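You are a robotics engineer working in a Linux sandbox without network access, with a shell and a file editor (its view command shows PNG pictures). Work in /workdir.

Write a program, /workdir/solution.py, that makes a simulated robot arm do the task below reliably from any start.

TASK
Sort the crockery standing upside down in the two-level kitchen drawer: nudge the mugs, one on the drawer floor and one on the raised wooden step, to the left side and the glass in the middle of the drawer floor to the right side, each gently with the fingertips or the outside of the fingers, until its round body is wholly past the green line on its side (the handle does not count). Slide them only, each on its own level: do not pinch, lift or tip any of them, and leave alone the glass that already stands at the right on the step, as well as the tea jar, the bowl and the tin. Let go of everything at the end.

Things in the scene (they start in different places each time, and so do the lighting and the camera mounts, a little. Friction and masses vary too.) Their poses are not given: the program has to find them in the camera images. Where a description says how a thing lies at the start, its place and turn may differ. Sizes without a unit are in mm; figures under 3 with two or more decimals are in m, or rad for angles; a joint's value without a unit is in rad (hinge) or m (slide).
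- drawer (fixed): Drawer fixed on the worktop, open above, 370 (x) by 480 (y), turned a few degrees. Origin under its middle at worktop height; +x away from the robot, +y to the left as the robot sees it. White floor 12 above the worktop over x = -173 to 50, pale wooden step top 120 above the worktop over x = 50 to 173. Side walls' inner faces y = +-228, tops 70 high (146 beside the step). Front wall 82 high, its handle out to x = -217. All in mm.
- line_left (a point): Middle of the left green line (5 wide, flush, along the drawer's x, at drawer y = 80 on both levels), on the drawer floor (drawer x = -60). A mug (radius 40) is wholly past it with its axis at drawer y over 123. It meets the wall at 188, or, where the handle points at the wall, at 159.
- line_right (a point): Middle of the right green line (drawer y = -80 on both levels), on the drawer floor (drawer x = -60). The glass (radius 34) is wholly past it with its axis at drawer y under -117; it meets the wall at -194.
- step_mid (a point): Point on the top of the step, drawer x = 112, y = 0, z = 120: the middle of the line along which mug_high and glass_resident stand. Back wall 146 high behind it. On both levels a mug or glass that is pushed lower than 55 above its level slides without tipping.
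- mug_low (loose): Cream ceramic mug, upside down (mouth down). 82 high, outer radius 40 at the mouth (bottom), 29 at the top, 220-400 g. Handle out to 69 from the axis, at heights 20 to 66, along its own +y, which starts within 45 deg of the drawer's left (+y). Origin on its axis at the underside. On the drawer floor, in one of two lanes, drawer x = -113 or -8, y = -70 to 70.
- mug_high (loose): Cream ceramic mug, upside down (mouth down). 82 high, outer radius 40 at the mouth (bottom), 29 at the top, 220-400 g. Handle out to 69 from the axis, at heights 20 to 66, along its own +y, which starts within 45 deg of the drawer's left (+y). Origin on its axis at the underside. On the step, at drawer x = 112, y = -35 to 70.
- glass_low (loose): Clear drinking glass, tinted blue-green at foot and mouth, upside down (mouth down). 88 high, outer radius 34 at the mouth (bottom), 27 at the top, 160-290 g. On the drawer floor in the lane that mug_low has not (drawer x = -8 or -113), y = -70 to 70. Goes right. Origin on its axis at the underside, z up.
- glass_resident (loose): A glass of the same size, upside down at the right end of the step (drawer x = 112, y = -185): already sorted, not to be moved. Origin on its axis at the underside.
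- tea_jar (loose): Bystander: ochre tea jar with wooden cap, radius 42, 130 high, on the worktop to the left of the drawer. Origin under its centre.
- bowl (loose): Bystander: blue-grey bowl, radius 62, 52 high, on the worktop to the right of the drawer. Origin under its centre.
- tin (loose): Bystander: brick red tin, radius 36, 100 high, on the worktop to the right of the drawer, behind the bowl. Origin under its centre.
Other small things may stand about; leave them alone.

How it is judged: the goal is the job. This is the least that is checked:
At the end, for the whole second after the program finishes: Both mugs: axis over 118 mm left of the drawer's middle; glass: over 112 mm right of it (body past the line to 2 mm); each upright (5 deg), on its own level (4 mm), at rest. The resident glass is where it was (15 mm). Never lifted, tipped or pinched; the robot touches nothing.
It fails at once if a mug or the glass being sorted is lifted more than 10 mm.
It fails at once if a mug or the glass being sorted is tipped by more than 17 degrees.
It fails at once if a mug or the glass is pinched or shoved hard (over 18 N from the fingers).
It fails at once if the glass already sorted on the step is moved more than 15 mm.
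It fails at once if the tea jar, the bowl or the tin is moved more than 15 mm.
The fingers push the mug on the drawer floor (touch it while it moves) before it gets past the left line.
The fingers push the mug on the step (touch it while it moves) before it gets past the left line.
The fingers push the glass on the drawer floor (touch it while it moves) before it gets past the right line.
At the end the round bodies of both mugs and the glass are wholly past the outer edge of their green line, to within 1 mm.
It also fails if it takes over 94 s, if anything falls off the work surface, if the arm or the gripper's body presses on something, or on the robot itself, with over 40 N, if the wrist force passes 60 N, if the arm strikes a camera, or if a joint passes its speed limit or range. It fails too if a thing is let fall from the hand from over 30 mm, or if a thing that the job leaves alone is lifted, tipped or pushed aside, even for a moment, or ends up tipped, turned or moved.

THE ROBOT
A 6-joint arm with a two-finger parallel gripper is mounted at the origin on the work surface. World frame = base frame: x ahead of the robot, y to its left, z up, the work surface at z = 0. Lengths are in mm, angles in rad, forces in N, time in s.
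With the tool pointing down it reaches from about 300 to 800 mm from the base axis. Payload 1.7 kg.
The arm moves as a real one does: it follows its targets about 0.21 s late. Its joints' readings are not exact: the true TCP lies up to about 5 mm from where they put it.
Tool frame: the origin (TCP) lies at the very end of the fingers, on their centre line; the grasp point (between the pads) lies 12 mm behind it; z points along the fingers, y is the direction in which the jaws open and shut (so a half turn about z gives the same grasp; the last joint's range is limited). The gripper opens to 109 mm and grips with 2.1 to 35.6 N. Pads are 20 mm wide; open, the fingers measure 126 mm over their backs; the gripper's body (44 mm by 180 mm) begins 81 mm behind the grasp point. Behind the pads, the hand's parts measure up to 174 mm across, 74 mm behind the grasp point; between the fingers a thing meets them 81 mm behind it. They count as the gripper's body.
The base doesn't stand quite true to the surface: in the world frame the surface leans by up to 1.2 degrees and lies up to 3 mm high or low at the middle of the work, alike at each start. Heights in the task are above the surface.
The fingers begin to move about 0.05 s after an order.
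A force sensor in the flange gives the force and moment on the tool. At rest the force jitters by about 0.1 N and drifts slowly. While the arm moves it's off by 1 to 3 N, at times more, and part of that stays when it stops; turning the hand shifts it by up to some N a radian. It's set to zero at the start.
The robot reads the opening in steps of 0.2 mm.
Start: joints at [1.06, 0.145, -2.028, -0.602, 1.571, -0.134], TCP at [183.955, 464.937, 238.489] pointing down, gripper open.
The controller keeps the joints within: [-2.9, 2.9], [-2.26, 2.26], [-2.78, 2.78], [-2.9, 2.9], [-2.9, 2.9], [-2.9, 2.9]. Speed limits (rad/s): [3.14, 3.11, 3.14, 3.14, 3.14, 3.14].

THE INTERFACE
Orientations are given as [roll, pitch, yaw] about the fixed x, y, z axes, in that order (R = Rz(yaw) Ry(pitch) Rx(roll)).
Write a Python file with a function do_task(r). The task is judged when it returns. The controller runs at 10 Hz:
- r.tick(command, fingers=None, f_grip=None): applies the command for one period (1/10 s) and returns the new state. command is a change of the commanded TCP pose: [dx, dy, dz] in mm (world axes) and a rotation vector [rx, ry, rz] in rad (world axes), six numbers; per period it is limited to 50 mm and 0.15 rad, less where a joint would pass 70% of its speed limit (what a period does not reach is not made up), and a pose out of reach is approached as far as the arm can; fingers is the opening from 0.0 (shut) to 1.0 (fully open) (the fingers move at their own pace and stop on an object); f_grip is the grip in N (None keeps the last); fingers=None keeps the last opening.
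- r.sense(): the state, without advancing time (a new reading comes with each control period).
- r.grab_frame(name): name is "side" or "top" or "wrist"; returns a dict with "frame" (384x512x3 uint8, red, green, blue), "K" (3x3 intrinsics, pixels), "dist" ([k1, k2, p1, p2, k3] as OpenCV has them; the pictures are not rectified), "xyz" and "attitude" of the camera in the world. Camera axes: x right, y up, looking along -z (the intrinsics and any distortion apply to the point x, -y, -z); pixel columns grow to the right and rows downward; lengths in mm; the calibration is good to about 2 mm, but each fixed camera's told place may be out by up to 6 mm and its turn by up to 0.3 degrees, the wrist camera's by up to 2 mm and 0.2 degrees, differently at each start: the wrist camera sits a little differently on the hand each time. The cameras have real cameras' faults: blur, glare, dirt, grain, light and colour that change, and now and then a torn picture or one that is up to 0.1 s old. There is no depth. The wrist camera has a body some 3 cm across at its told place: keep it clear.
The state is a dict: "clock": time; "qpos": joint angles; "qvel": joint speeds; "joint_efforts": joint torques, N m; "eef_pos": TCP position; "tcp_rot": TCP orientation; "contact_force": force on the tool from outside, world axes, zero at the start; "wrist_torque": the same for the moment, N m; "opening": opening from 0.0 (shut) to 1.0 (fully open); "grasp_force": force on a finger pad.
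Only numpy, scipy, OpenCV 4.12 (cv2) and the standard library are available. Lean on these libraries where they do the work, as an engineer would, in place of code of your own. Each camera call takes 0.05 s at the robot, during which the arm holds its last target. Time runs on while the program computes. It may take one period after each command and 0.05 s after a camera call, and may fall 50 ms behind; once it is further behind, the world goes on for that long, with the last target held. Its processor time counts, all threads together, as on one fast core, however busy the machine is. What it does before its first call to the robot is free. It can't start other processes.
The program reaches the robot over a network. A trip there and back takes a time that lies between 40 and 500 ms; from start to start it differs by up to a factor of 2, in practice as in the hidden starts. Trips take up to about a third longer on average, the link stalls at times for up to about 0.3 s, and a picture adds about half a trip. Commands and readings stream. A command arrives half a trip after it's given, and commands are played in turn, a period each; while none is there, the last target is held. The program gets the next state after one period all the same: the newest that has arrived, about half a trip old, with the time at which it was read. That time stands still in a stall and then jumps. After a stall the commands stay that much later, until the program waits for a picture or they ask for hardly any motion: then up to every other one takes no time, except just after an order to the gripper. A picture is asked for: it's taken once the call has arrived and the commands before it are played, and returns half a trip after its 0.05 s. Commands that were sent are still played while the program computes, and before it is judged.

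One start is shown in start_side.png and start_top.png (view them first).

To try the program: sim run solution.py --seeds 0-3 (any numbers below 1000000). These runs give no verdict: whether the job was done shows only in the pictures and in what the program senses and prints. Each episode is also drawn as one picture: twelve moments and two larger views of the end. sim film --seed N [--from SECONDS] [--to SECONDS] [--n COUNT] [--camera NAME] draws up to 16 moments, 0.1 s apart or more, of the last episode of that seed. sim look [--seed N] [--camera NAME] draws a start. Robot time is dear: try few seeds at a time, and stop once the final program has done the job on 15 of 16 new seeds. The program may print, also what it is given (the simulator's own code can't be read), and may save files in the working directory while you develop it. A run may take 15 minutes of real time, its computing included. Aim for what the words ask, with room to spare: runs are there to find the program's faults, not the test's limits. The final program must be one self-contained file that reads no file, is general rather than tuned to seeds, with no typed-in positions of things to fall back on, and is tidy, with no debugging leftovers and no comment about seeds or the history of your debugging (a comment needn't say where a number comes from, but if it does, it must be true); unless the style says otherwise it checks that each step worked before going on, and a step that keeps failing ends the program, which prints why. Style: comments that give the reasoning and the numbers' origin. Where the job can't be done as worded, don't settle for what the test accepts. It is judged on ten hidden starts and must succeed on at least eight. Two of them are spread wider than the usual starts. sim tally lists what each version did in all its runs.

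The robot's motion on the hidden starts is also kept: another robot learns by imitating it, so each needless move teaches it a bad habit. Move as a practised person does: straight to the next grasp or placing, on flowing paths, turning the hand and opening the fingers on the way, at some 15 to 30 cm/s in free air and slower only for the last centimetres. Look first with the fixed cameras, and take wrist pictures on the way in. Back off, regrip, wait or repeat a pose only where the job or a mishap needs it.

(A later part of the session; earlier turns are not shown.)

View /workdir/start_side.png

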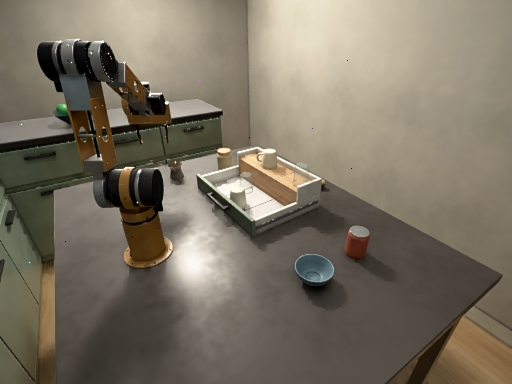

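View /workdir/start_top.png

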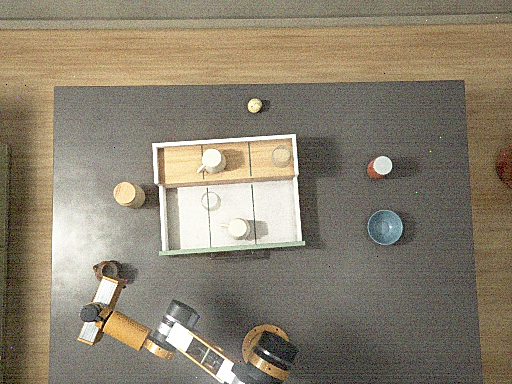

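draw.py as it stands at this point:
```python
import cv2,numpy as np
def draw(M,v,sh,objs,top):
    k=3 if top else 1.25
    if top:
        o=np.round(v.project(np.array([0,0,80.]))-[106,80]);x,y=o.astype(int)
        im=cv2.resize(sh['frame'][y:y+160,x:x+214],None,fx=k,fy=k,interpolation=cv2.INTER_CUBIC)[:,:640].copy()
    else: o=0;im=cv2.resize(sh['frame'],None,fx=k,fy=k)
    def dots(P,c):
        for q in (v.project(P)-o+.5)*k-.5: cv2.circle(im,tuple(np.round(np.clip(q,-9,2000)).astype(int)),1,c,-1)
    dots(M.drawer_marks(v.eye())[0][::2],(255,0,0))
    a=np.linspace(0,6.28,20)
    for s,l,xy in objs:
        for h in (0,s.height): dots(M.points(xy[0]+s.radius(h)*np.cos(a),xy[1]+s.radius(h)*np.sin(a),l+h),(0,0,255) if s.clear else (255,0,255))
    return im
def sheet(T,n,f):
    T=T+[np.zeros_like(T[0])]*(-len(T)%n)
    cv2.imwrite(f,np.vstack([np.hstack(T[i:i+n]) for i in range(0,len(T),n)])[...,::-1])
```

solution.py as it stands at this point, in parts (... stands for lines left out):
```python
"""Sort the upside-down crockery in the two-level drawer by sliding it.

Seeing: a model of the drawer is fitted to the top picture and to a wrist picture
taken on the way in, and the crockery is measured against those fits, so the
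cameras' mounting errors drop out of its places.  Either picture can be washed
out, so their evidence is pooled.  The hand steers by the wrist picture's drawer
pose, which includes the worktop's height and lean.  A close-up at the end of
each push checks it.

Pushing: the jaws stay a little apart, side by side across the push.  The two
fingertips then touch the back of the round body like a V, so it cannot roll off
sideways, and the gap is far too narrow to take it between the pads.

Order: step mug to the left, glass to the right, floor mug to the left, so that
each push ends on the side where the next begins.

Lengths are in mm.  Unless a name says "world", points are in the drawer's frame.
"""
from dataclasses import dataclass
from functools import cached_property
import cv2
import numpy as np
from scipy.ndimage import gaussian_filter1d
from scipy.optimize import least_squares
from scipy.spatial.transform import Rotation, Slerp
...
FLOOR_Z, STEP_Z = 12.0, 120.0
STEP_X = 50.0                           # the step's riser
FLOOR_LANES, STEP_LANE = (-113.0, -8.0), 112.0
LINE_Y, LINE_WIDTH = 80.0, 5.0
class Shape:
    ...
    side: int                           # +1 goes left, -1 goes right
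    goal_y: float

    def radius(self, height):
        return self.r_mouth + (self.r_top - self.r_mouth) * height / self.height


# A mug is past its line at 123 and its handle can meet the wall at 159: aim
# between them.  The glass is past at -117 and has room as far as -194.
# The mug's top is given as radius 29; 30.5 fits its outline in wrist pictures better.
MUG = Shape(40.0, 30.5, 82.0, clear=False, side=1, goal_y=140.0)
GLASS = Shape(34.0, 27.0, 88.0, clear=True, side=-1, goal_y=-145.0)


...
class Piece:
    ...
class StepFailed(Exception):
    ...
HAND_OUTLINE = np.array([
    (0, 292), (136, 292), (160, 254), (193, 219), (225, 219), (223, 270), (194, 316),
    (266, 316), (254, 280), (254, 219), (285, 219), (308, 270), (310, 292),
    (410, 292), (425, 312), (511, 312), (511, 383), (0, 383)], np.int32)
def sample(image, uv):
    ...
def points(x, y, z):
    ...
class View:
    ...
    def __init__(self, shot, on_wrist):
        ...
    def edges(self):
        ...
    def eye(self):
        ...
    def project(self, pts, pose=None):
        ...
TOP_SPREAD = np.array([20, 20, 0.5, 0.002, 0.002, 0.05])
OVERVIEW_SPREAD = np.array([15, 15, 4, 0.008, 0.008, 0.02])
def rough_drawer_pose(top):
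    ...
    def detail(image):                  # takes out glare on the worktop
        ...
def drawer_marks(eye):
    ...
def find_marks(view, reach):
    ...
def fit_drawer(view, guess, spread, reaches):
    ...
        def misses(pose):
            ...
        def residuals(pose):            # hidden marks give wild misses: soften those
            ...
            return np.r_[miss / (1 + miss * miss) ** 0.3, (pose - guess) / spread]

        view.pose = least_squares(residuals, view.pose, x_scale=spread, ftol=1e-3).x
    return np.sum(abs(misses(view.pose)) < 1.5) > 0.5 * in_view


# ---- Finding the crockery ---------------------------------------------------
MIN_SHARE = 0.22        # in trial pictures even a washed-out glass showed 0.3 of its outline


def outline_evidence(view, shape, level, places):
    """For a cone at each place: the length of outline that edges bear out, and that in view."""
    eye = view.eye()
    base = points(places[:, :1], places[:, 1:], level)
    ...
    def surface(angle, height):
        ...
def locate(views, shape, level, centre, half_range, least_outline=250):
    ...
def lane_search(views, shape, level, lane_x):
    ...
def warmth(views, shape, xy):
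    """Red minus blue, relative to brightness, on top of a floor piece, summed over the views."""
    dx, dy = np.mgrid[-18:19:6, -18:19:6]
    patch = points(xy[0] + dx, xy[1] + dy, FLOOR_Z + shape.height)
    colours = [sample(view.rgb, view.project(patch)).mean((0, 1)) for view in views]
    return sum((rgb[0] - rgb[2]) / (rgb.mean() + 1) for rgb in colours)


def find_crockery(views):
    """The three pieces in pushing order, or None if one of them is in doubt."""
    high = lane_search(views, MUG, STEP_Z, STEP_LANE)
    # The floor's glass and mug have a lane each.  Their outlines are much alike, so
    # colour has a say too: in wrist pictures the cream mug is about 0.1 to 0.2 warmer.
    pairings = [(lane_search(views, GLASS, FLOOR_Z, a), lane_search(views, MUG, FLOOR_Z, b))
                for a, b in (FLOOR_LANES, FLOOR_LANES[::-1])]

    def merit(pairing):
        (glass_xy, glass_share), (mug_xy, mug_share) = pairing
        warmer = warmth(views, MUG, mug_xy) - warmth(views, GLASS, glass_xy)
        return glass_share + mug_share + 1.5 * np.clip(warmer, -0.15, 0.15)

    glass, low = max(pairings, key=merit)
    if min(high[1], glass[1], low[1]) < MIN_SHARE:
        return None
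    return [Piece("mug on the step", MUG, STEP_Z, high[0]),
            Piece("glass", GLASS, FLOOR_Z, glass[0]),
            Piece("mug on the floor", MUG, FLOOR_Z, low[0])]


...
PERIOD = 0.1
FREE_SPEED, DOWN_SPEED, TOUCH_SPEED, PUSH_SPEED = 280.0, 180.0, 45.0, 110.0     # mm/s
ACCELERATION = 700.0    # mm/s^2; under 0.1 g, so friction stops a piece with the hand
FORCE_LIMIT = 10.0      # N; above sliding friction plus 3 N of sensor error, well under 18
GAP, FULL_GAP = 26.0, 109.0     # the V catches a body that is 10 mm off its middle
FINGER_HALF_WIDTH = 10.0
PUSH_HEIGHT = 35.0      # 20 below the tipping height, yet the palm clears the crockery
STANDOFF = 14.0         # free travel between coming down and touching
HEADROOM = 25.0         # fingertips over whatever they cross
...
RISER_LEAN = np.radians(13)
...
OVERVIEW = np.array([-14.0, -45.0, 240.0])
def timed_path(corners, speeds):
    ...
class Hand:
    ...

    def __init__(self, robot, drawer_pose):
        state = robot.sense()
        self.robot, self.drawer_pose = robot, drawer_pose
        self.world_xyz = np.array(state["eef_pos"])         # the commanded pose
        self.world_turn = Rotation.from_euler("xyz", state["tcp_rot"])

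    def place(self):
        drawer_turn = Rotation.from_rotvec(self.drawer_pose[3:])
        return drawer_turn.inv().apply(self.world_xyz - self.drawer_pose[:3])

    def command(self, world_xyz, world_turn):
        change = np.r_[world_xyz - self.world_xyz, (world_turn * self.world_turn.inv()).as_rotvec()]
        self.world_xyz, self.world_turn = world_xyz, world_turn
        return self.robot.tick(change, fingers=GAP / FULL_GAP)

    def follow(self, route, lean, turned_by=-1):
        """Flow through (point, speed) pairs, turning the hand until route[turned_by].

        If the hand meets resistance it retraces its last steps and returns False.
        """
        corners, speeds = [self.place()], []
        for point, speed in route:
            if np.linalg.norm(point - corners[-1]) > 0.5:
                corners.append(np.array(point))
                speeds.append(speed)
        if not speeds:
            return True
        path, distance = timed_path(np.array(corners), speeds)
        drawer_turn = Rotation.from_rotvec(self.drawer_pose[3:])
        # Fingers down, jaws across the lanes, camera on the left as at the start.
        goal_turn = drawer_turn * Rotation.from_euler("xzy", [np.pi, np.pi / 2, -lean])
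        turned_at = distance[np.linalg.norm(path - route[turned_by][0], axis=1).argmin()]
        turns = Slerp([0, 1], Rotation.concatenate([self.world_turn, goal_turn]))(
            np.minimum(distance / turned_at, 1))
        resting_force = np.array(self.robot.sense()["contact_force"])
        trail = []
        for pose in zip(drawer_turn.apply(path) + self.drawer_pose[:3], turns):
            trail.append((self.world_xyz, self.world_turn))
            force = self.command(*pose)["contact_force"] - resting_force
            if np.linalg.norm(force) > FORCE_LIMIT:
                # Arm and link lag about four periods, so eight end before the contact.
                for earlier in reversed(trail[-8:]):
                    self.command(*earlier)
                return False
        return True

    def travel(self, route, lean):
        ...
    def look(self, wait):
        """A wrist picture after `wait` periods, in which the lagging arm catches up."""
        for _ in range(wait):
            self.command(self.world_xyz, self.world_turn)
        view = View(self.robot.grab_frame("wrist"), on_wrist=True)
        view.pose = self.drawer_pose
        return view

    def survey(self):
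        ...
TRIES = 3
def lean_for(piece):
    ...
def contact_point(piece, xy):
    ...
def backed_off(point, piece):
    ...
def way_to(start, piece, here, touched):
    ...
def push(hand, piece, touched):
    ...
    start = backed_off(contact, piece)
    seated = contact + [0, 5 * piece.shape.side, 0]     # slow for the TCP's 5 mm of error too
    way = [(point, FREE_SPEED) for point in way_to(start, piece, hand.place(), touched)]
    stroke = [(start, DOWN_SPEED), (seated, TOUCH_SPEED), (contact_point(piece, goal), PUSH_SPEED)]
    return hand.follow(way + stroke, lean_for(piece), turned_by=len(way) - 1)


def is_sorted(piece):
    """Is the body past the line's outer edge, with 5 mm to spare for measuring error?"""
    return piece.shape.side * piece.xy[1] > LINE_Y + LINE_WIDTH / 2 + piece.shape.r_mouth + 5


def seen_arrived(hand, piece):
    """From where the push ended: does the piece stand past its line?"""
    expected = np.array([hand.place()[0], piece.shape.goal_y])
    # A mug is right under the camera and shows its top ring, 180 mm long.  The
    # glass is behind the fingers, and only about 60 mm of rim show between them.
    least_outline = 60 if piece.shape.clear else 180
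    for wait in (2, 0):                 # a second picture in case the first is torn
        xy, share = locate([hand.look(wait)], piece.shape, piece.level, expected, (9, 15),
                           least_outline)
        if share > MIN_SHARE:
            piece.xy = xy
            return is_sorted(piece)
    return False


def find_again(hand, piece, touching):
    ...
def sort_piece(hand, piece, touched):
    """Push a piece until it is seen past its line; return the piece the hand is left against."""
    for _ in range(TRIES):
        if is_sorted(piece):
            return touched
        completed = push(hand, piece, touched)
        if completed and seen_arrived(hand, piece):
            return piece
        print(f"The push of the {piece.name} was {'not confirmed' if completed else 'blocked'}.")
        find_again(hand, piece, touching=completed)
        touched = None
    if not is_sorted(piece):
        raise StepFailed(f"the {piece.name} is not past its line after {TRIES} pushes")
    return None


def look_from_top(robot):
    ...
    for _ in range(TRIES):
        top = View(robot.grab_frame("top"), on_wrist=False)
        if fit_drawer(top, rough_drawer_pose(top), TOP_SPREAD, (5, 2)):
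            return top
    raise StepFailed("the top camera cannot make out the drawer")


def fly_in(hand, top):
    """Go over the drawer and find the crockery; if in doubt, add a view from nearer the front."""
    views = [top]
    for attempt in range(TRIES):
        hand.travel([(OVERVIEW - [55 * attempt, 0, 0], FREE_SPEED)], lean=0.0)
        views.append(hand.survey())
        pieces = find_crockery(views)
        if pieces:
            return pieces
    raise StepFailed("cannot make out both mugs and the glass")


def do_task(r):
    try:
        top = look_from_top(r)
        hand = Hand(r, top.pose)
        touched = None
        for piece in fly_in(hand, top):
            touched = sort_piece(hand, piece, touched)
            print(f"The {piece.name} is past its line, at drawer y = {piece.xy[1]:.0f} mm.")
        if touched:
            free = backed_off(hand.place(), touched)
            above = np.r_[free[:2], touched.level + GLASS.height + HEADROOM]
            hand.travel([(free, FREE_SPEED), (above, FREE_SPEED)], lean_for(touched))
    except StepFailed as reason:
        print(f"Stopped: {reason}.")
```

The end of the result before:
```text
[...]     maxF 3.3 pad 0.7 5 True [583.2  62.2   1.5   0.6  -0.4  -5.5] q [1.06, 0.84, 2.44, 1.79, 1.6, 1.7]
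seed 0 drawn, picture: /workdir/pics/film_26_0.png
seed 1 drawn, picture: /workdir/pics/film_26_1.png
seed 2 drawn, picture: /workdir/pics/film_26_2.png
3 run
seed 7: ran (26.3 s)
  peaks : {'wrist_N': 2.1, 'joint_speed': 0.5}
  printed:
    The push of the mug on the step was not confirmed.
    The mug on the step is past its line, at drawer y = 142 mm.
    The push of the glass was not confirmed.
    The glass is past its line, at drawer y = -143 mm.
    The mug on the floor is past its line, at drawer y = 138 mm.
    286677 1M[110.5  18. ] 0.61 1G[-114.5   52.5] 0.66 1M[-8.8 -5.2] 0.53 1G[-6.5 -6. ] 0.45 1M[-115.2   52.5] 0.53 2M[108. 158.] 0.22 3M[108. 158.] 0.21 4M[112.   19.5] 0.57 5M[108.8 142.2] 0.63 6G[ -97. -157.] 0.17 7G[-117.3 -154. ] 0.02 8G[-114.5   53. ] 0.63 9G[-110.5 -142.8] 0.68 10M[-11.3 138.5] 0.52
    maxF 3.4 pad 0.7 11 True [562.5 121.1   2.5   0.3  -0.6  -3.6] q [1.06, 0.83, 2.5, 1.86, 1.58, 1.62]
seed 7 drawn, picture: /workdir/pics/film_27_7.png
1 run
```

```bash
cd /workdir; python3 -c "
import pickle,cv2,numpy as np
from draw import *
L=pickle.load(open('data/r_307423.pkl','rb'))
T=[s[1]['frame'] for s in L['shots']]
T[4]=cv2.resize(cv2.imread('pics/film_26_0.png')[675:,:600,::-1],(512,384))
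sheet(T,3,'a.jpg')"
```

View /workdir/a.jpg

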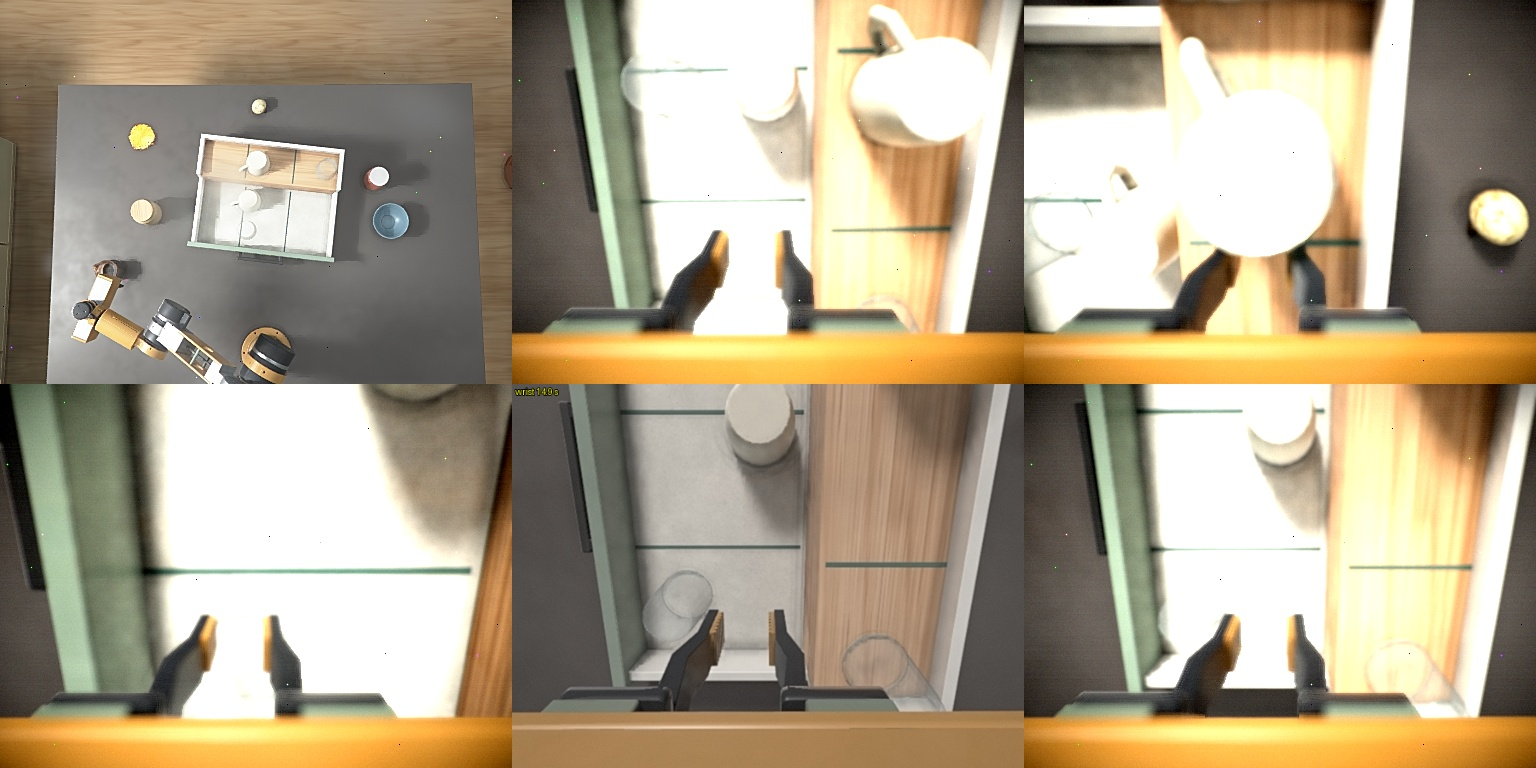

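```bash
cd /workdir; cat > t5.py <<'E'
import pickle,glob,numpy as np,cv2,os
import solution as M
from solution import *
from draw import *
np.set_printoptions(precision=2,suppress=True,linewidth=250)
T=[]
for f in sorted(glob.glob('data/r_*')):
    L=pickle.load(open(f,'rb'));V=[]
    print(f[7:13],''.join(('|' if i and t[2]!=L['ticks'][i-1][2] else '')+('.' if t[1]['grasp_force']==0 else str(min(9,int(t[1]['grasp_force']*20)))) for i,t in enumerate(L['ticks']))[25:])
    g=glob.glob('data/p?_'+f[7:])
    if not g: continue
    for (n,sh),(p,ok) in list(zip(L['shots'],L['poses']))[:2]:
        v=View(sh,n=='wrist');v.pose=p;V.append(v)
    P=find_crockery(V);sh=pickle.load(open(g[0],'rb'))['side'];sh=sh[0] if isinstance(sh,list) else sh
    s=View(sh,False);s.pose=V[1].pose.copy()
    xy,q=locate([s],MUG,120,P[0].xy,(21,21));s.pose[:3]+=Rotation.from_rotvec(s.pose[3:]).apply(np.r_[xy-P[0].xy,0])
    print('     off',xy-P[0].xy,'%.2f'%q,'mug-share at glass,mug',np.array([locate([s],MUG,12,p.xy,(3,3))[1] for p in P[1:]]),'glass-share',np.array([locate([s],GLASS,12,p.xy,(3,3))[1] for p in P[1:]]),'warm',np.array([warmth([v],MUG,P[2].xy)-warmth([v],GLASS,P[1].xy) for v in V+[s]]))
    T.append(draw(M,s,sh,[(p.shape,p.level,p.xy) for p in P],1)[80:400,90:550])
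sheet(T,4,'a.jpg')
E
python3 t5.py
```

View /workdir/a.jpg

```text
286677 ..|...................|...................|.................7985889999999|866......................|.......................|..........................5253222222222222211|221............89999999999998|888......
     off [-6.  -1.5] 0.58 mug-share at glass,mug [0.15 0.61] glass-share [0.16 0.49] warm [ 0.03  0.2  -0.03]
289763 ......|................099555555556665|777..................27135555555433|330..................77898888888654444443|878......
     off [ -9.   -12.75] 0.55 mug-share at glass,mug [0.25 0.74] glass-share [0.21 0.47] warm [0.09 0.21 0.12]
290795 .......|..................39999944|444..................54345553333322|551...........999999999999556|999......
     off [-5.25 -8.25] 0.45 mug-share at glass,mug [0.38 0.64] glass-share [0.39 0.49] warm [0.04 0.13 0.08]
296648 ...|..................999965666778999|995...............2444444443333333|432..............68999996|777......
299781 ......|................5999999999|993...............265555555555325633332|333...........7555557995666554|999......
     off [-0.75  1.5 ] 0.57 mug-share at glass,mug [0.29 0.45] glass-share [0.22 0.24] warm [ 0.05  0.11 -0.12]
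300094 ......|................969774433|333...............33223222222221|231.............355564443|555......
     off [-21.75 -12.75] 0.59 mug-share at glass,mug [0.39 0.6 ] glass-share [0.5  0.55] warm [-0.01  0.11 -0.19]
301153 ....|..................998566666677|8870.................834754322222222222|22.............999999999999|999......
     off [ 6.75 10.5 ] 0.54 mug-share at glass,mug [0.37 0.7 ] glass-share [0.37 0.55] warm [0.05 0.14 0.04]
307423 ....|.................9999566677|8880..................5444444443333322222|443....................
     off [ -3.75 -10.5 ] 0.52 mug-share at glass,mug [0.24 0.66] glass-share [0.29 0.58] warm [ 0.03 -0.01 -0.03]
309400 ....|................79934556677877|666...................05455555554|221............05555656654|555......
320935 ........|................99998977777766|877..............9446444444444443|443...........45566666677777|988......
321745 ..|................6975446778|888...............34444444444323|222..........2444575577775447|777......
     off [-10.5 -19.5] 0.58 mug-share at glass,mug [0.28 0.43] glass-share [0.27 0.25] warm [ 0.05  0.09 -0.22]
324001 ...|................8996888999|9992..................03443222222222222222|2210.............9999999|99999....
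326494 .......|....................886444|4442..................5224444443|420..............0675555|555......
326930 ......|.................9999996655|642...............4764777755|671...........6787789996999|9992.....
     off [6. 6.] 0.54 mug-share at glass,mug [0.38 0.53] glass-share [0.32 0.35] warm [ 0.06  0.14 -0.16]
```

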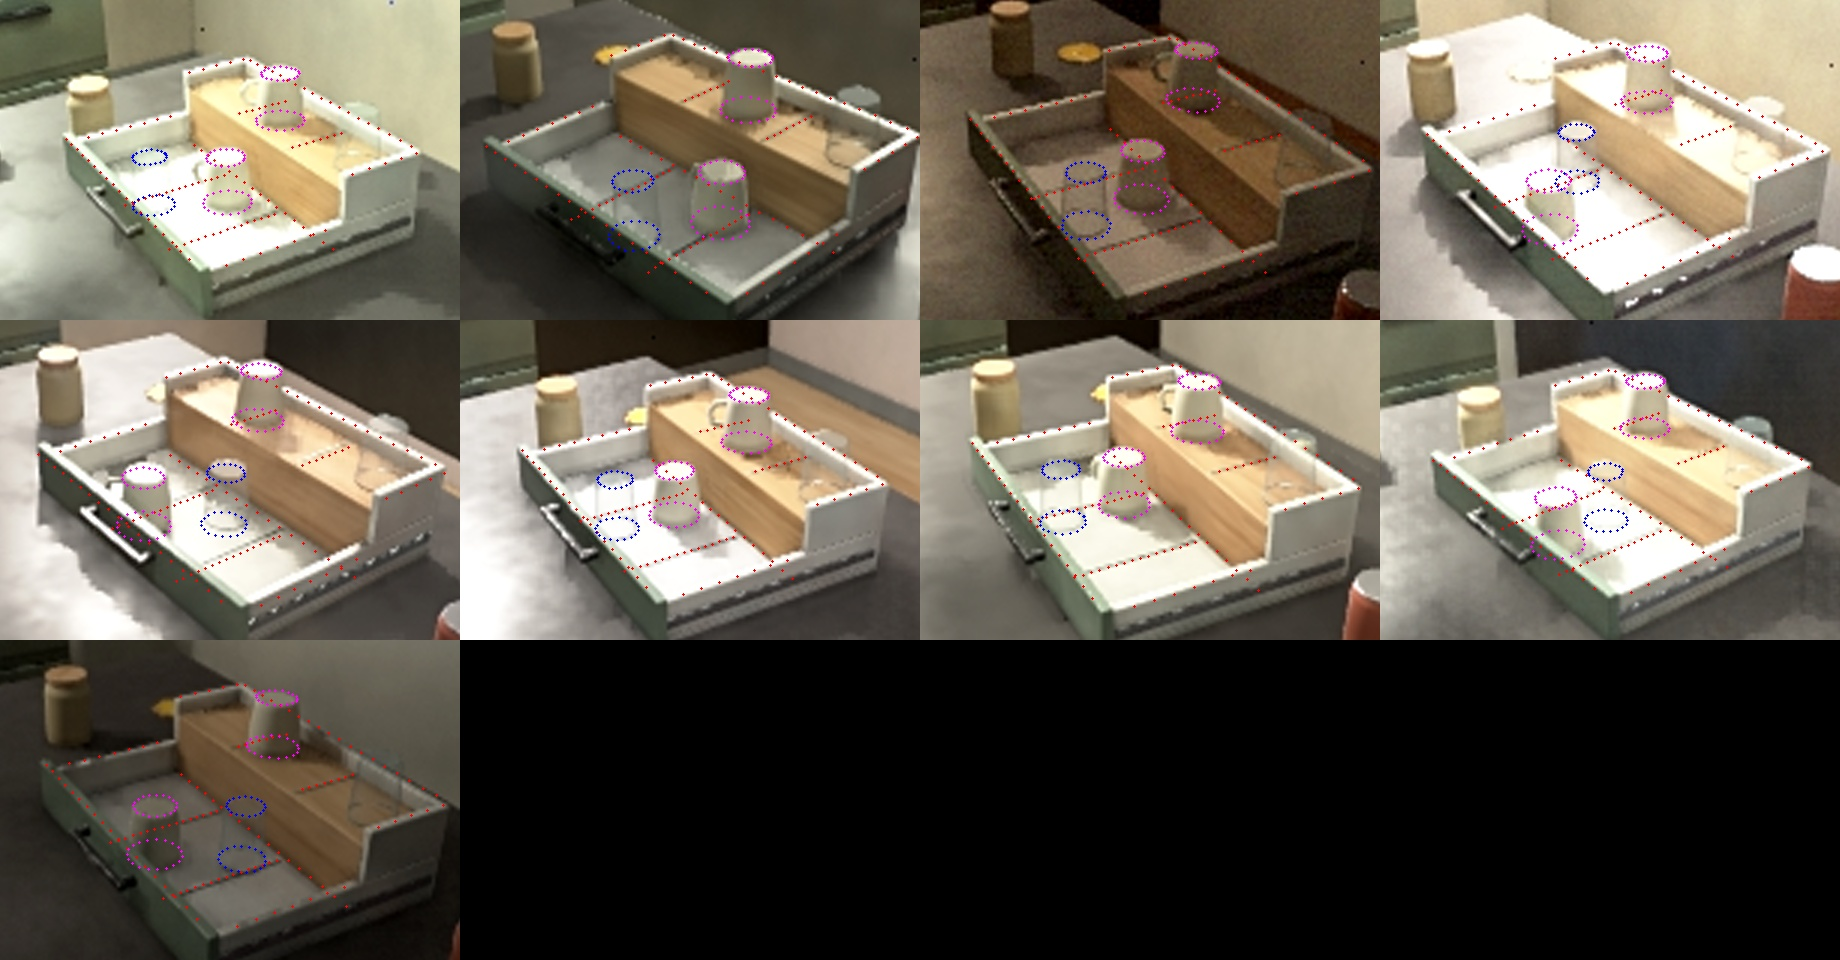

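```bash
cd /workdir; python3 - <<'E'
s=open('solution.py').read()
def rep(a,b):
    global s
    assert a in s,a
    s=s.replace(a,b)
def between(a,b,new):
    global s
    i=s.index(a);j=s.index(b,i);s=s[:i]+new+s[j:]
between("out, so their evidence","Pushing:",'''out, so their evidence is pooled; the side picture helps to tell mug from glass.
The hand steers by the wrist picture's drawer pose, which includes the worktop's
height and lean.

''')
rep("take it between the pads.\n","take it between the pads.  Each push is\nchecked by touch and, if that leaves doubt, with the wrist camera.\n")
rep("# in trial pictures even a washed-out glass showed 0.3 of its outline","# pooled trial pictures showed 0.3 or more of each piece's outline")
rep("def find_crockery(views):","def find_crockery(views, side):")
between("    # The floor's glass and mug have","    pairings",'''    # The step's mug shows how far the side camera's mounting error shifts things.
    side.pose = views[-1].pose
    shift = locate([side], MUG, STEP_Z, high[0], (24, 24))[0] - high[0]
    # The floor's glass and mug have a lane each, and from above their outlines are
    # much alike.  But in wrist pictures the cream mug is mostly 0.1 to 0.2 warmer in
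    # colour, and from the side it stands out while the glass hardly shows.
''')
rep("        return glass_share + mug_share + 1.5","        side_share = locate([side], MUG, FLOOR_Z, mug_xy + shift, (3, 3))[1]\n        return glass_share + mug_share + side_share + 1.5")
between("\n    def place(self)","    def follow",'''        self.felt = []                  # measured drawer y and pad force, along the last route

    def to_drawer(self, world_xyz):
        drawer_turn = Rotation.from_rotvec(self.drawer_pose[3:])
        return drawer_turn.inv().apply(world_xyz - self.drawer_pose[:3])

    def place(self):
        return self.to_drawer(self.world_xyz)

    def command(self, world_xyz, world_turn):
        change = np.r_[world_xyz - self.world_xyz, (world_turn * self.world_turn.inv()).as_rotvec()]
        self.world_xyz, self.world_turn = world_xyz, world_turn
        state = self.robot.tick(change, fingers=GAP / FULL_GAP)
        self.felt.append((self.to_drawer(state["eef_pos"])[1], state["grasp_force"]))
        return state

    def hold(self):
        self.command(self.world_xyz, self.world_turn)

''')
rep("        trail = []\n","        trail, self.felt = [], []\n")
rep("(wait):\n            self.command(self.world_xyz, self.world_turn)","(wait):\n            self.hold()")
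rep("TRIES = 3\n","TRIES = 3\nPAD_TOUCH = 0.02        # N; in trials the pad read 0 in free air, 0.05 to 1 when pushing\n")
between("def is_sorted","def seen_arrived",'''def past_line(shape, y):
    """Is a body at y past the line's outer edge, with 5 mm to spare for measuring error?"""
    return shape.side * y > LINE_Y + LINE_WIDTH / 2 + shape.r_mouth + 5


def felt_arrived(hand, piece):
    """Did the piece stay against the fingertips until they had brought it past its line?"""
    ahead = -contact_point(piece, (0, 0))[1]    # from the TCP to the piece's axis
    for _ in range(10):                 # the readings lag the commands by less than a second
        if past_line(piece.shape, hand.felt[-1][0] + ahead):
            break
        hand.hold()
    tcp_y, pad_force = np.transpose(hand.felt)
    y, touching = tcp_y + ahead, pad_force > PAD_TOUCH
    if not (past_line(piece.shape, y[-1]) and touching[-1]):
        return False
    # A piece that slips off brushes a finger only briefly, so ask for steady contact.
    second_half = abs(y - y[-1]) <= abs(y[-1] - piece.xy[1]) / 2
    readings = np.argmin(second_half[::-1])
    return touching[-readings:].mean() > 0.7


''')
rep('''        if share > MIN_SHARE:
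            piece.xy = xy
            return is_sorted(piece)''','''        if share > 1.5 * MIN_SHARE:     # so little outline matches a shadow more easily
            return past_line(piece.shape, xy[1])''')
rep("is_sorted(piece)","past_line(piece.shape, piece.xy[1])")
rep("completed and seen_arrived(hand, piece):","completed and (felt_arrived(hand, piece) or seen_arrived(hand, piece)):")
rep("until it is seen past its line;","until it is past its line;")
rep("def fly_in(hand, top):","def fly_in(hand, top, side):");rep("find_crockery(views)\n","find_crockery(views, side)\n");rep("fly_in(hand, top):","fly_in(hand, top, side):")
rep("        hand = Hand(r, top","        side = View(r.grab_frame(\"side\"), on_wrist=False)\n        hand = Hand(r, top")
rep(" is past its line, at drawer y = {piece.xy[1]:.0f} mm."," is past its line.")
open('solution.py','w').write(s)
E
cat solution.py dbg_tail.py - > dbg.py <<'E'
_sp=sort_piece;_P=[]
def sort_piece(hand,piece,touched):
    o=_sp(hand,piece,touched);_P.append(piece)
    if len(_P)==3:
        f=backed_off(hand.place(),piece);hand.travel([(f,200),(np.r_[f[:2],300],280),(np.array([-14,-30,380.]),280)],0);v=hand.survey()
        print('END',[_loc([v],p.shape,p.level,np.array([p.xy[0],p.shape.goal_y]),(15,30))[0] for p in _P],_loc([v],GLASS,120,np.array([112,-185]),(15,15))[0])
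    return o
E
sim run dbg.py --seeds 0-3 | grep -v -e "is past its" -e printed: -e drawn| sed 's/(forces.*limit)//'
```

```text
seed 0: ran (18.48 s, 0.07 s of it while the program computed)
  peaks : {'wrist_N': 2.36, 'joint_speed': 0.5}
    END [array([109., 140.]), array([-123.5, -117.2]), array([ -8. , 134.8])] [ 107.5 -185. ]
    307423 2M[106.8  42. ] 0.65 2M[102.2  30. ] 0.52 2G[-110.8   57.8] 0.34 2M[-8.  61.5] 0.52 2G[-6.5 51. ] 0.51 2M[-110.    60.8] 0.32 2M[-17.8  45.8] 0.66 2M[-114.5   47.2] 0.24
    maxF 4.3 pad 0.9 4 True [526.9  -3.2   3.5   0.4  -0.1  -6.4] q [1.06, 0.8, 2.59, 1.94, 1.62, 1.86]
seed 1: ran (19.83 s, 0.08 s of it while the program computed)
  peaks : {'wrist_N': 1.6, 'joint_speed': 0.46}
    END [array([109.8, 138.5]), array([-116. , -145.8]), array([-10.2, 138.5])] [ 108.2 -185. ]
    289763 2M[113.5  -3.8] 0.72 2M[104.5 -17.2] 0.55 2G[-115.2   -9. ] 0.60 2M[ -8.  -68.2] 0.72 2G[ -7.2 -63.8] 0.55 2M[-113.8  -11.2] 0.38 2M[-13.2 -78. ] 0.74 2M[-117.5  -18.8] 0.25
    maxF 4.3 pad 0.5 4 True [549.5 -62.9   1.1   0.5  -0.9   6.4] q [1.06, 0.84, 2.48, 1.79, 1.71, 2.2]
seed 2: ran (18.79 s, 0.07 s of it while the program computed)
  peaks : {'wrist_N': 2.23, 'joint_speed': 0.49}
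    END [array([109. , 139.2]), array([-104. , -143.5]), array([ -8. , 136.2])] [ 111.2 -186.5]
    301153 2M[112.8   9.8] 0.62 2M[119.5  20.2] 0.54 2G[-112.2   31.5] 0.54 2M[-12.5  24.8] 0.55 2G[-10.2  21. ] 0.52 2M[-113.    34.5] 0.43 2M[-7.2 29.2] 0.70 2M[-103.2   49.5] 0.37
    maxF 3.3 pad 0.9 4 True [583.5  62.    1.7   0.7  -0.4  -5.5] q [1.06, 0.84, 2.44, 1.78, 1.6, 1.69]
seed 3: ran (19.32 s, 0.07 s of it while the program computed)
  peaks : {'wrist_N': 1.91, 'joint_speed': 0.44}
    END [array([108.2, 142.2]), array([-109.2, -137.5]), array([ -8. , 140.8])] [ 111.2 -182.8]
    314176 2M[112.8  42.8] 0.69 2M[101.5  27.8] 0.59 2G[-115.2   -9. ] 0.55 2M[ -6.5 -55.5] 0.56 2G[ -8.  -51.8] 0.51 2M[-116.   -10.5] 0.44 2M[-11.8 -65.2] 0.74 2M[-121.2  -22.5] 0.23
    maxF 3.1 pad 0.7 4 True [590.4  22.8   2.8   0.6  -0.3   1.3] q [1.06, 0.86, 2.32, 1.62, 1.65, 1.91]
4 run
```

```bash
cd /workdir; sim run solution.py --seeds 100-115 --film | grep -v -e printed: -e drawn| sed 's/(forces.*limit)//;s/ is past its line./ OK/' | tr -d '\n' | sed 's/seed/\nseed/g'; cat > ends.py <<'E'
import cv2,numpy as np,glob,os
def tile(s):
    im=cv2.imread(max(glob.glob('pics/film_*_%d.png'%s),key=os.path.getmtime))
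    t=np.hstack([cv2.resize(im[675:,:600],(300,225),interpolation=cv2.INTER_AREA),im[765:990,735:1075]])
    cv2.putText(t,str(s),(305,20),0,.6,(0,0,255),2);return t
T=[tile(s) for s in [*range(100,116),0,1]]
cv2.imwrite('b.jpg',np.vstack([np.hstack(T[i:i+3]) for i in range(0,18,3)]))
E
python3 ends.py; echo; sed -n '/^# ---- The job/,$p' solution.py
```

View /workdir/b.jpg

```text

seed 100: ran (14.48 s, 0.08 s of it while the program computed)  peaks : {'wrist_N': 1.18, 'joint_speed': 0.46}    The mug on the step OK    The glass OK    The mug on the floor OK
seed 101: ran (16.35 s, 0.07 s of it while the program computed)  peaks : {'wrist_N': 1.9, 'joint_speed': 0.31}    The mug on the step OK    The glass OK    The mug on the floor OK
seed 102: ran (16.32 s, 0.07 s of it while the program computed)  peaks : {'wrist_N': 3.41, 'joint_speed': 0.35}    The mug on the step OK    The glass OK    The mug on the floor OK
seed 103: ran (16.59 s, 0.07 s of it while the program computed)  peaks : {'wrist_N': 1.62, 'joint_speed': 0.47}    The mug on the step OK    The glass OK    The mug on the floor OK
seed 104: ran (15.32 s, 0.07 s of it while the program computed)  peaks : {'wrist_N': 2.27, 'joint_speed': 0.49}    The mug on the step OK    The glass OK    The mug on the floor OK
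seed 105: ran (15.13 s, 0.07 s of it while the program computed)  peaks : {'wrist_N': 1.87, 'joint_speed': 0.51}    The mug on the step OK    The glass OK    The mug on the floor OK
seed 106: ran (15.51 s, 0.07 s of it while the program computed)  peaks : {'wrist_N': 3.3, 'joint_speed': 0.44}    The mug on the step OK    The glass OK    The mug on the floor OK
seed 107: ran (14.31 s, 0.07 s of it while the program computed)  peaks : {'wrist_N': 2.75, 'joint_speed': 0.47}    The mug on the step OK    The glass OK    The mug on the floor OK
seed 108: ran (14.63 s, 0.07 s of it while the program computed)  peaks : {'wrist_N': 2.15, 'joint_speed': 0.4}    The mug on the step OK    The glass OK    The mug on the floor OK
seed 109: ran (16.85 s, 0.07 s of it while the program computed)  peaks : {'wrist_N': 1.57, 'joint_speed': 0.44}    The mug on the step OK    The glass OK    The mug on the floor OK
seed 110: ran (14.38 s, 0.07 s of it while the program computed)  peaks : {'wrist_N': 1.78, 'joint_speed': 0.48}    The mug on the step OK    The glass OK    The mug on the floor OK
seed 111: ran (15.74 s, 0.06 s of it while the program computed)  peaks : {'wrist_N': 1.28, 'joint_speed': 0.45}    The mug on the step OK    The glass OK    The mug on the floor OK
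seed 112: ran (14.52 s, 0.06 s of it while the program computed)  peaks : {'wrist_N': 1.61, 'joint_speed': 0.48}    The mug on the step OK    The glass OK    The mug on the floor OK
seed 113: ran (16.09 s, 0.07 s of it while the program computed)  peaks : {'wrist_N': 3.14, 'joint_speed': 0.48}    The mug on the step OK    The glass OK    The mug on the floor OK
seed 114: ran (14.57 s, 0.07 s of it while the program computed)  peaks : {'wrist_N': 1.28, 'joint_speed': 0.47}    The mug on the step OK    The glass OK    The mug on the floor OK
seed 115: ran (14.62 s, 0.06 s of it while the program computed)  peaks : {'wrist_N': 1.43, 'joint_speed': 0.51}    The mug on the step OK    The glass OK    The mug on the floor OK16 run
# ---- The job ----------------------------------------------------------------
TRIES = 3
PAD_TOUCH = 0.02        # N; in trials the pad read 0 in free air, 0.05 to 1 when pushing


def lean_for(piece):
    """Lean only beside the riser: nearer the robot it would crowd the wrist against the base."""
    return RISER_LEAN if np.mean(FLOOR_LANES) < piece.xy[0] < STEP_X else 0.0


def contact_point(piece, xy):
    """The TCP when both fingertips touch the back of the piece standing at xy."""
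    behind = FINGER_HALF_WIDTH + np.sqrt(piece.shape.radius(PUSH_HEIGHT) ** 2 - (GAP / 2) ** 2)
    return np.array([xy[0], xy[1] - piece.shape.side * behind, piece.level + PUSH_HEIGHT])


def backed_off(point, piece):
    return point - [0, piece.shape.side * STANDOFF, 0]


def way_to(start, piece, here, touched):
    """The corners between `here`, against the piece `touched` if any, and a push's start."""
    above = np.r_[start[:2], piece.level + GLASS.height + HEADROOM]
    if touched is None:                 # from overview height: stay over the step's crockery
        return [np.r_[start[:2], STEP_Z + GLASS.height + HEADROOM]]
    free = backed_off(here, touched)
    if touched.level == STEP_Z:
        # Keep the height, and stay behind the mug, as far as the step's edge.
        straight_y = np.interp(STEP_X, [above[0], free[0]], [above[1], free[1]])
        return [free, np.array([STEP_X, min(straight_y, free[1]), free[2]]), above]
    if start[1] >= free[1]:             # wholly left of the glass and right of the mug
        return [free]
    return [free, np.r_[free[:2], above[2]], above]     # too narrow between them: hop over


def push(hand, piece, touched):
    """Come down behind the piece, meet it slowly and slide it to its side, in one motion."""
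    # Drift 4 mm away from the lane's wall: a handle at 45 degrees would otherwise
    # pass it by only some 5 mm.
    lanes = (FLOOR_LANES[0] + 4, FLOOR_LANES[1] - 4, STEP_LANE - 4)
    goal = (min(lanes, key=lambda x: abs(x - piece.xy[0])), piece.shape.goal_y)
    contact = contact_point(piece, piece.xy)
    start = backed_off(contact, piece)
    seated = contact + [0, 5 * piece.shape.side, 0]     # slow for the TCP's 5 mm of error too
    way = [(point, FREE_SPEED) for point in way_to(start, piece, hand.place(), touched)]
    stroke = [(start, DOWN_SPEED), (seated, TOUCH_SPEED), (contact_point(piece, goal), PUSH_SPEED)]
    return hand.follow(way + stroke, lean_for(piece), turned_by=len(way) - 1)


def past_line(shape, y):
    """Is a body at y past the line's outer edge, with 5 mm to spare for measuring error?"""
    return shape.side * y > LINE_Y + LINE_WIDTH / 2 + shape.r_mouth + 5


def felt_arrived(hand, piece):
    """Did the piece stay against the fingertips until they had brought it past its line?"""
    ahead = -contact_point(piece, (0, 0))[1]    # from the TCP to the piece's axis
    for _ in range(10):                 # the readings lag the commands by less than a second
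        if past_line(piece.shape, hand.felt[-1][0] + ahead):
            break
        hand.hold()
    tcp_y, pad_force = np.transpose(hand.felt)
    y, touching = tcp_y + ahead, pad_force > PAD_TOUCH
    if not (past_line(piece.shape, y[-1]) and touching[-1]):
        return False
    # A piece that slips off brushes a finger only briefly, so ask for steady contact.
    second_half = abs(y - y[-1]) <= abs(y[-1] - piece.xy[1]) / 2
    readings = np.argmin(second_half[::-1])
    return touching[-readings:].mean() > 0.7


def seen_arrived(hand, piece):
    """From where the push ended: does the piece stand past its line?"""
    expected = np.array([hand.place()[0], piece.shape.goal_y])
    # A mug is right under the camera and shows its top ring, 180 mm long.  The
    # glass is behind the fingers, and only about 60 mm of rim show between them.
    least_outline = 60 if piece.shape.clear else 180
    for wait in (2, 0):                 # a second picture in case the first is torn
        xy, share = locate([hand.look(wait)], piece.shape, piece.level, expected, (9, 15),
                           least_outline)
        if share > 1.5 * MIN_SHARE:     # so little outline matches a shadow more easily
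            return past_line(piece.shape, xy[1])
    return False


def find_again(hand, piece, touching):
    """After a doubtful push, rise and search the piece's whole lane from above."""
    free = backed_off(hand.place(), piece) if touching else hand.place()
    stretch = piece.shape.goal_y - piece.xy[1]
    middle = piece.xy + [0, stretch / 2]
    route = [free, np.r_[free[:2], OVERVIEW[2]], OVERVIEW + [0, middle[1], 0]]
    hand.travel([(point, DOWN_SPEED) for point in route], lean_for(piece))
    piece.xy, share = locate([hand.survey()], piece.shape, piece.level, middle,
                             (24, abs(stretch) / 2 + 30))
    if share < MIN_SHARE:
        raise StepFailed(f"lost sight of the {piece.name}")


def sort_piece(hand, piece, touched):
    """Push a piece until it is past its line; return the piece the hand is left against."""
    for _ in range(TRIES):
        if past_line(piece.shape, piece.xy[1]):
            return touched
        completed = push(hand, piece, touched)
        if completed and (felt_arrived(hand, piece) or seen_arrived(hand, piece)):
            return piece
        print(f"The push of the {piece.name} was {'not confirmed' if completed else 'blocked'}.")
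        find_again(hand, piece, touching=completed)
        touched = None
    if not past_line(piece.shape, piece.xy[1]):
        raise StepFailed(f"the {piece.name} is not past its line after {TRIES} pushes")
    return None


def look_from_top(robot):
    """A top picture with the drawer fitted to it, taken before the arm covers it."""
    for _ in range(TRIES):
        top = View(robot.grab_frame("top"), on_wrist=False)
        if fit_drawer(top, rough_drawer_pose(top), TOP_SPREAD, (5, 2)):
            return top
    raise StepFailed("the top camera cannot make out the drawer")


def fly_in(hand, top, side):
    """Go over the drawer and find the crockery; if in doubt, add a view from nearer the front."""
    views = [top]
    for attempt in range(TRIES):
        hand.travel([(OVERVIEW - [55 * attempt, 0, 0], FREE_SPEED)], lean=0.0)
        views.append(hand.survey())
        pieces = find_crockery(views, side)
        if pieces:
            return pieces
    raise StepFailed("cannot make out both mugs and the glass")


def do_task(r):
    try:
        top = look_from_top(r)
        side = View(r.grab_frame("side"), on_wrist=False)
        hand = Hand(r, top.pose)
        touched = None
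        for piece in fly_in(hand, top, side):
            touched = sort_piece(hand, piece, touched)
            print(f"The {piece.name} is past its line.")
        if touched:
            free = backed_off(hand.place(), touched)
            above = np.r_[free[:2], touched.level + GLASS.height + HEADROOM]
            hand.travel([(free, FREE_SPEED), (above, FREE_SPEED)], lean_for(touched))
    except StepFailed as reason:
        print(f"Stopped: {reason}.")
```

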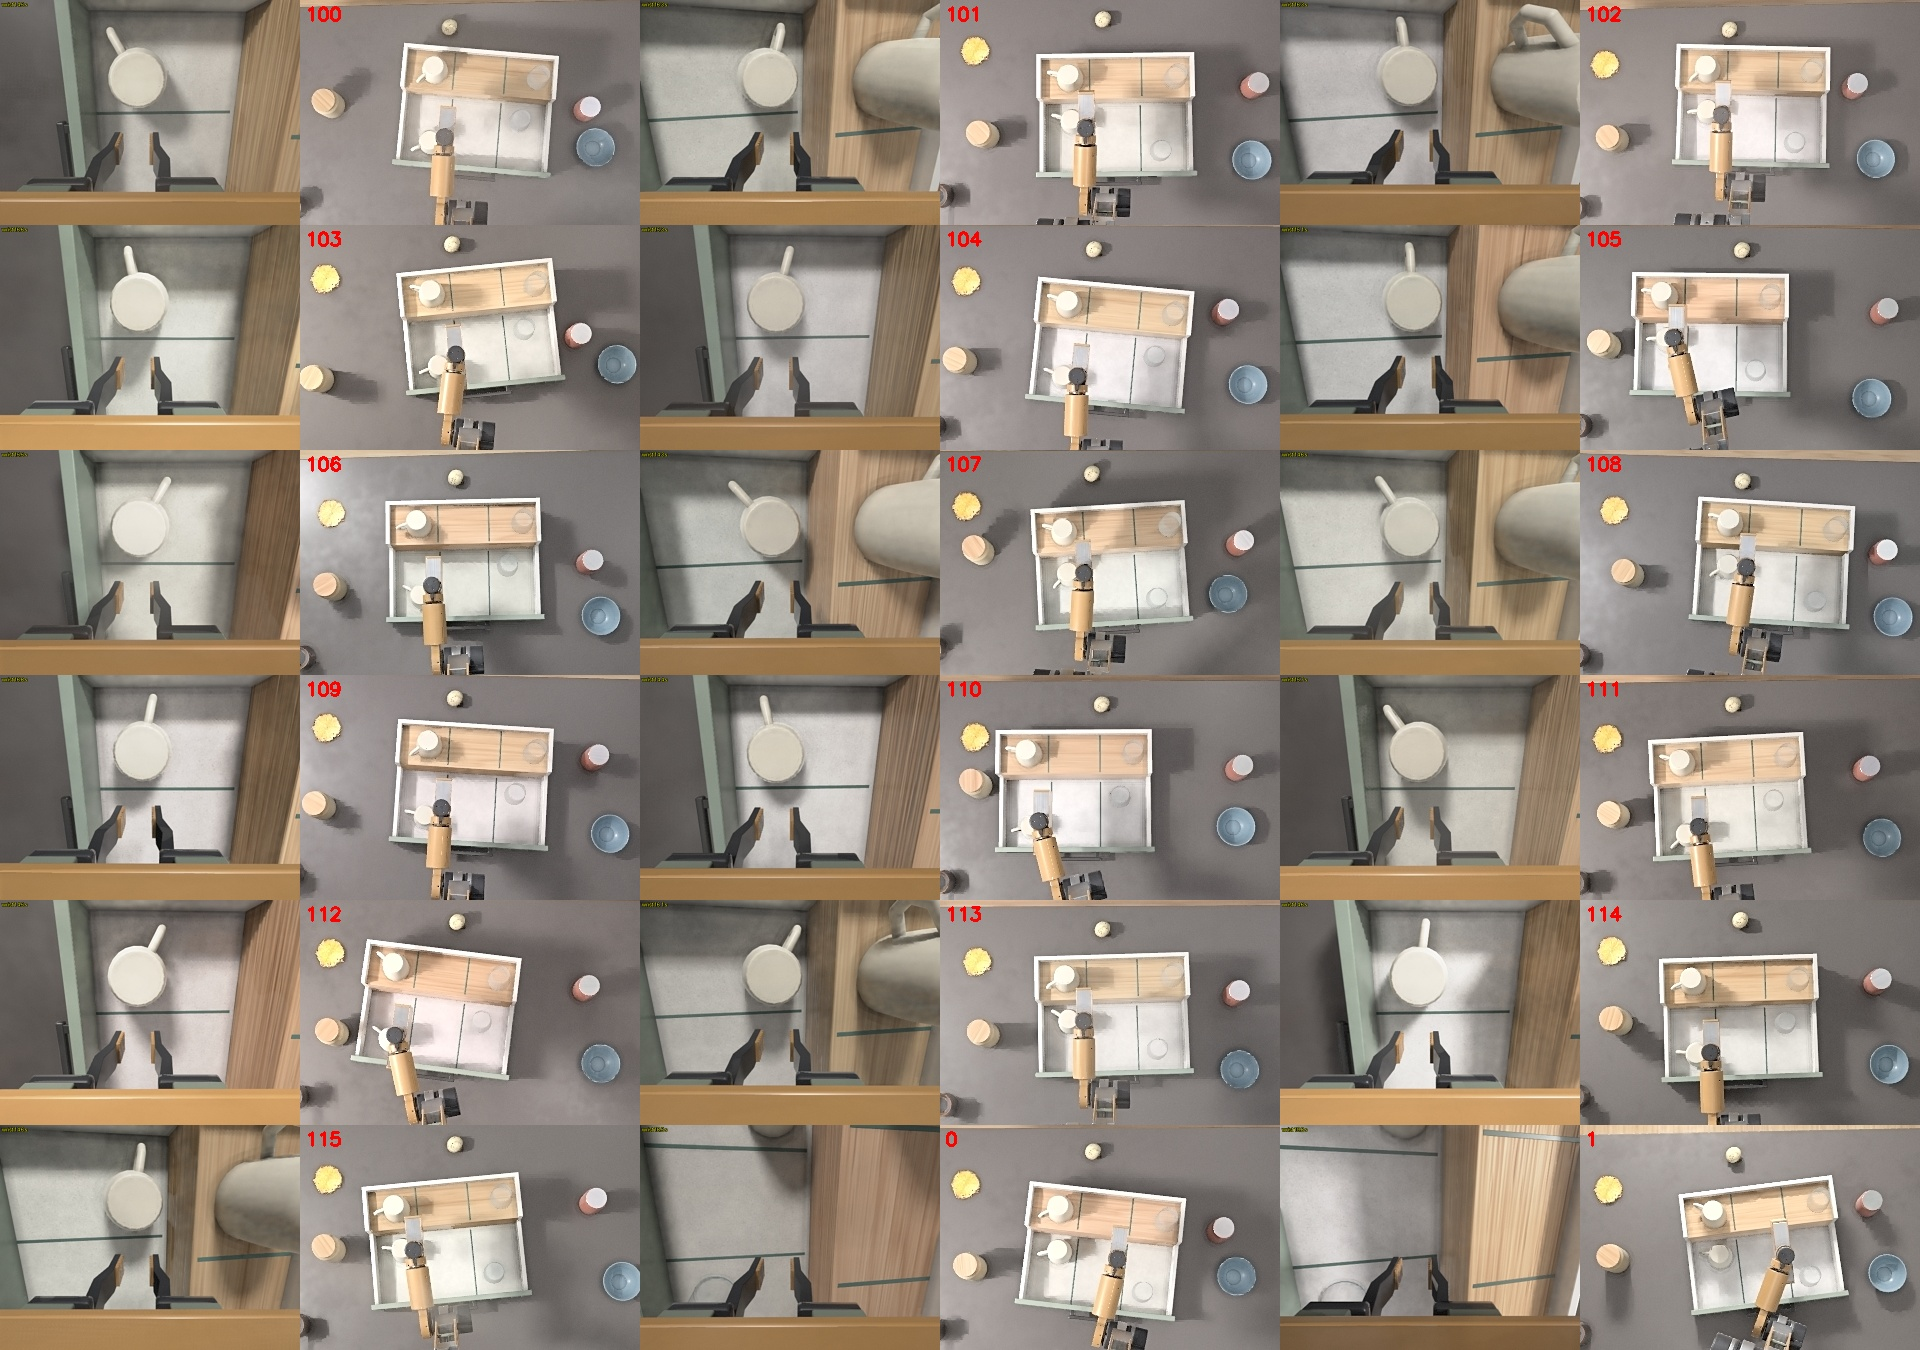

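```bash
cd /workdir; grep -n -i -E "seed|pickle|open\(|view\.q|debug|CLOSE_" solution.py; wc -l solution.py; sed -n 1,28p solution.py; sim tally | tail -12
```

```text
631 solution.py
"""Sort the upside-down crockery in the two-level drawer by sliding it.

Seeing: a model of the drawer is fitted to the top picture and to a wrist picture
taken on the way in, and the crockery is measured against those fits, so the
cameras' mounting errors drop out of its places.  Either picture can be washed
out, so their evidence is pooled; the side picture helps to tell mug from glass.
The hand steers by the wrist picture's drawer pose, which includes the worktop's
height and lean.

Pushing: the jaws stay a little apart, side by side across the push.  The two
fingertips then touch the back of the round body like a V, so it cannot roll off
sideways, and the gap is far too narrow to take it between the pads.  Each push is
checked by touch and, if that leaves doubt, with the wrist camera.

Order: step mug to the left, glass to the right, floor mug to the left, so that
each push ends on the side where the next begins.

Lengths are in mm.  Unless a name says "world", points are in the drawer's frame.
"""
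from dataclasses import dataclass
from functools import cached_property

import cv2
import numpy as np
from scipy.ndimage import gaussian_filter1d
from scipy.optimize import least_squares
from scipy.spatial.transform import Rotation, Slerp

version 1, probe0.py: 4 runs, on seeds 0-3; peak wrist force 0 N, highest fall 0 mm, largest shift of a thing to be left alone 0 mm
version 2, probe1.py: 6 runs, on seeds 4-9; peak wrist force 1 N, highest fall 0 mm, largest shift of a thing to be left alone 0 mm
version 3, dbg.py: 3 runs, on seeds 4-6; peak wrist force 3 N, highest fall 0 mm, largest shift of a thing to be left alone 0 mm
version 4, dbg.py: 10 runs, on seeds 5-14; peak wrist force 3 N, highest fall 0 mm, largest shift of a thing to be left alone 0 mm
version 5, dbg.py: 3 runs, on seeds 0-2; peak wrist force 2 N, highest fall 0 mm, largest shift of a thing to be left alone 0 mm
version 6, miss.py: 1 runs, on seeds 7; peak wrist force 2 N, highest fall 0 mm, largest shift of a thing to be left alone 0 mm
version 7, dbg.py: 4 runs, on seeds 0-3; peak wrist force 2 N, highest fall 0 mm, largest shift of a thing to be left alone 0 mm
version 8, solution.py as it stands: 16 runs, on seeds 100-115; peak wrist force 3 N, highest fall 0 mm, largest shift of a thing to be left alone 0 mm
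```

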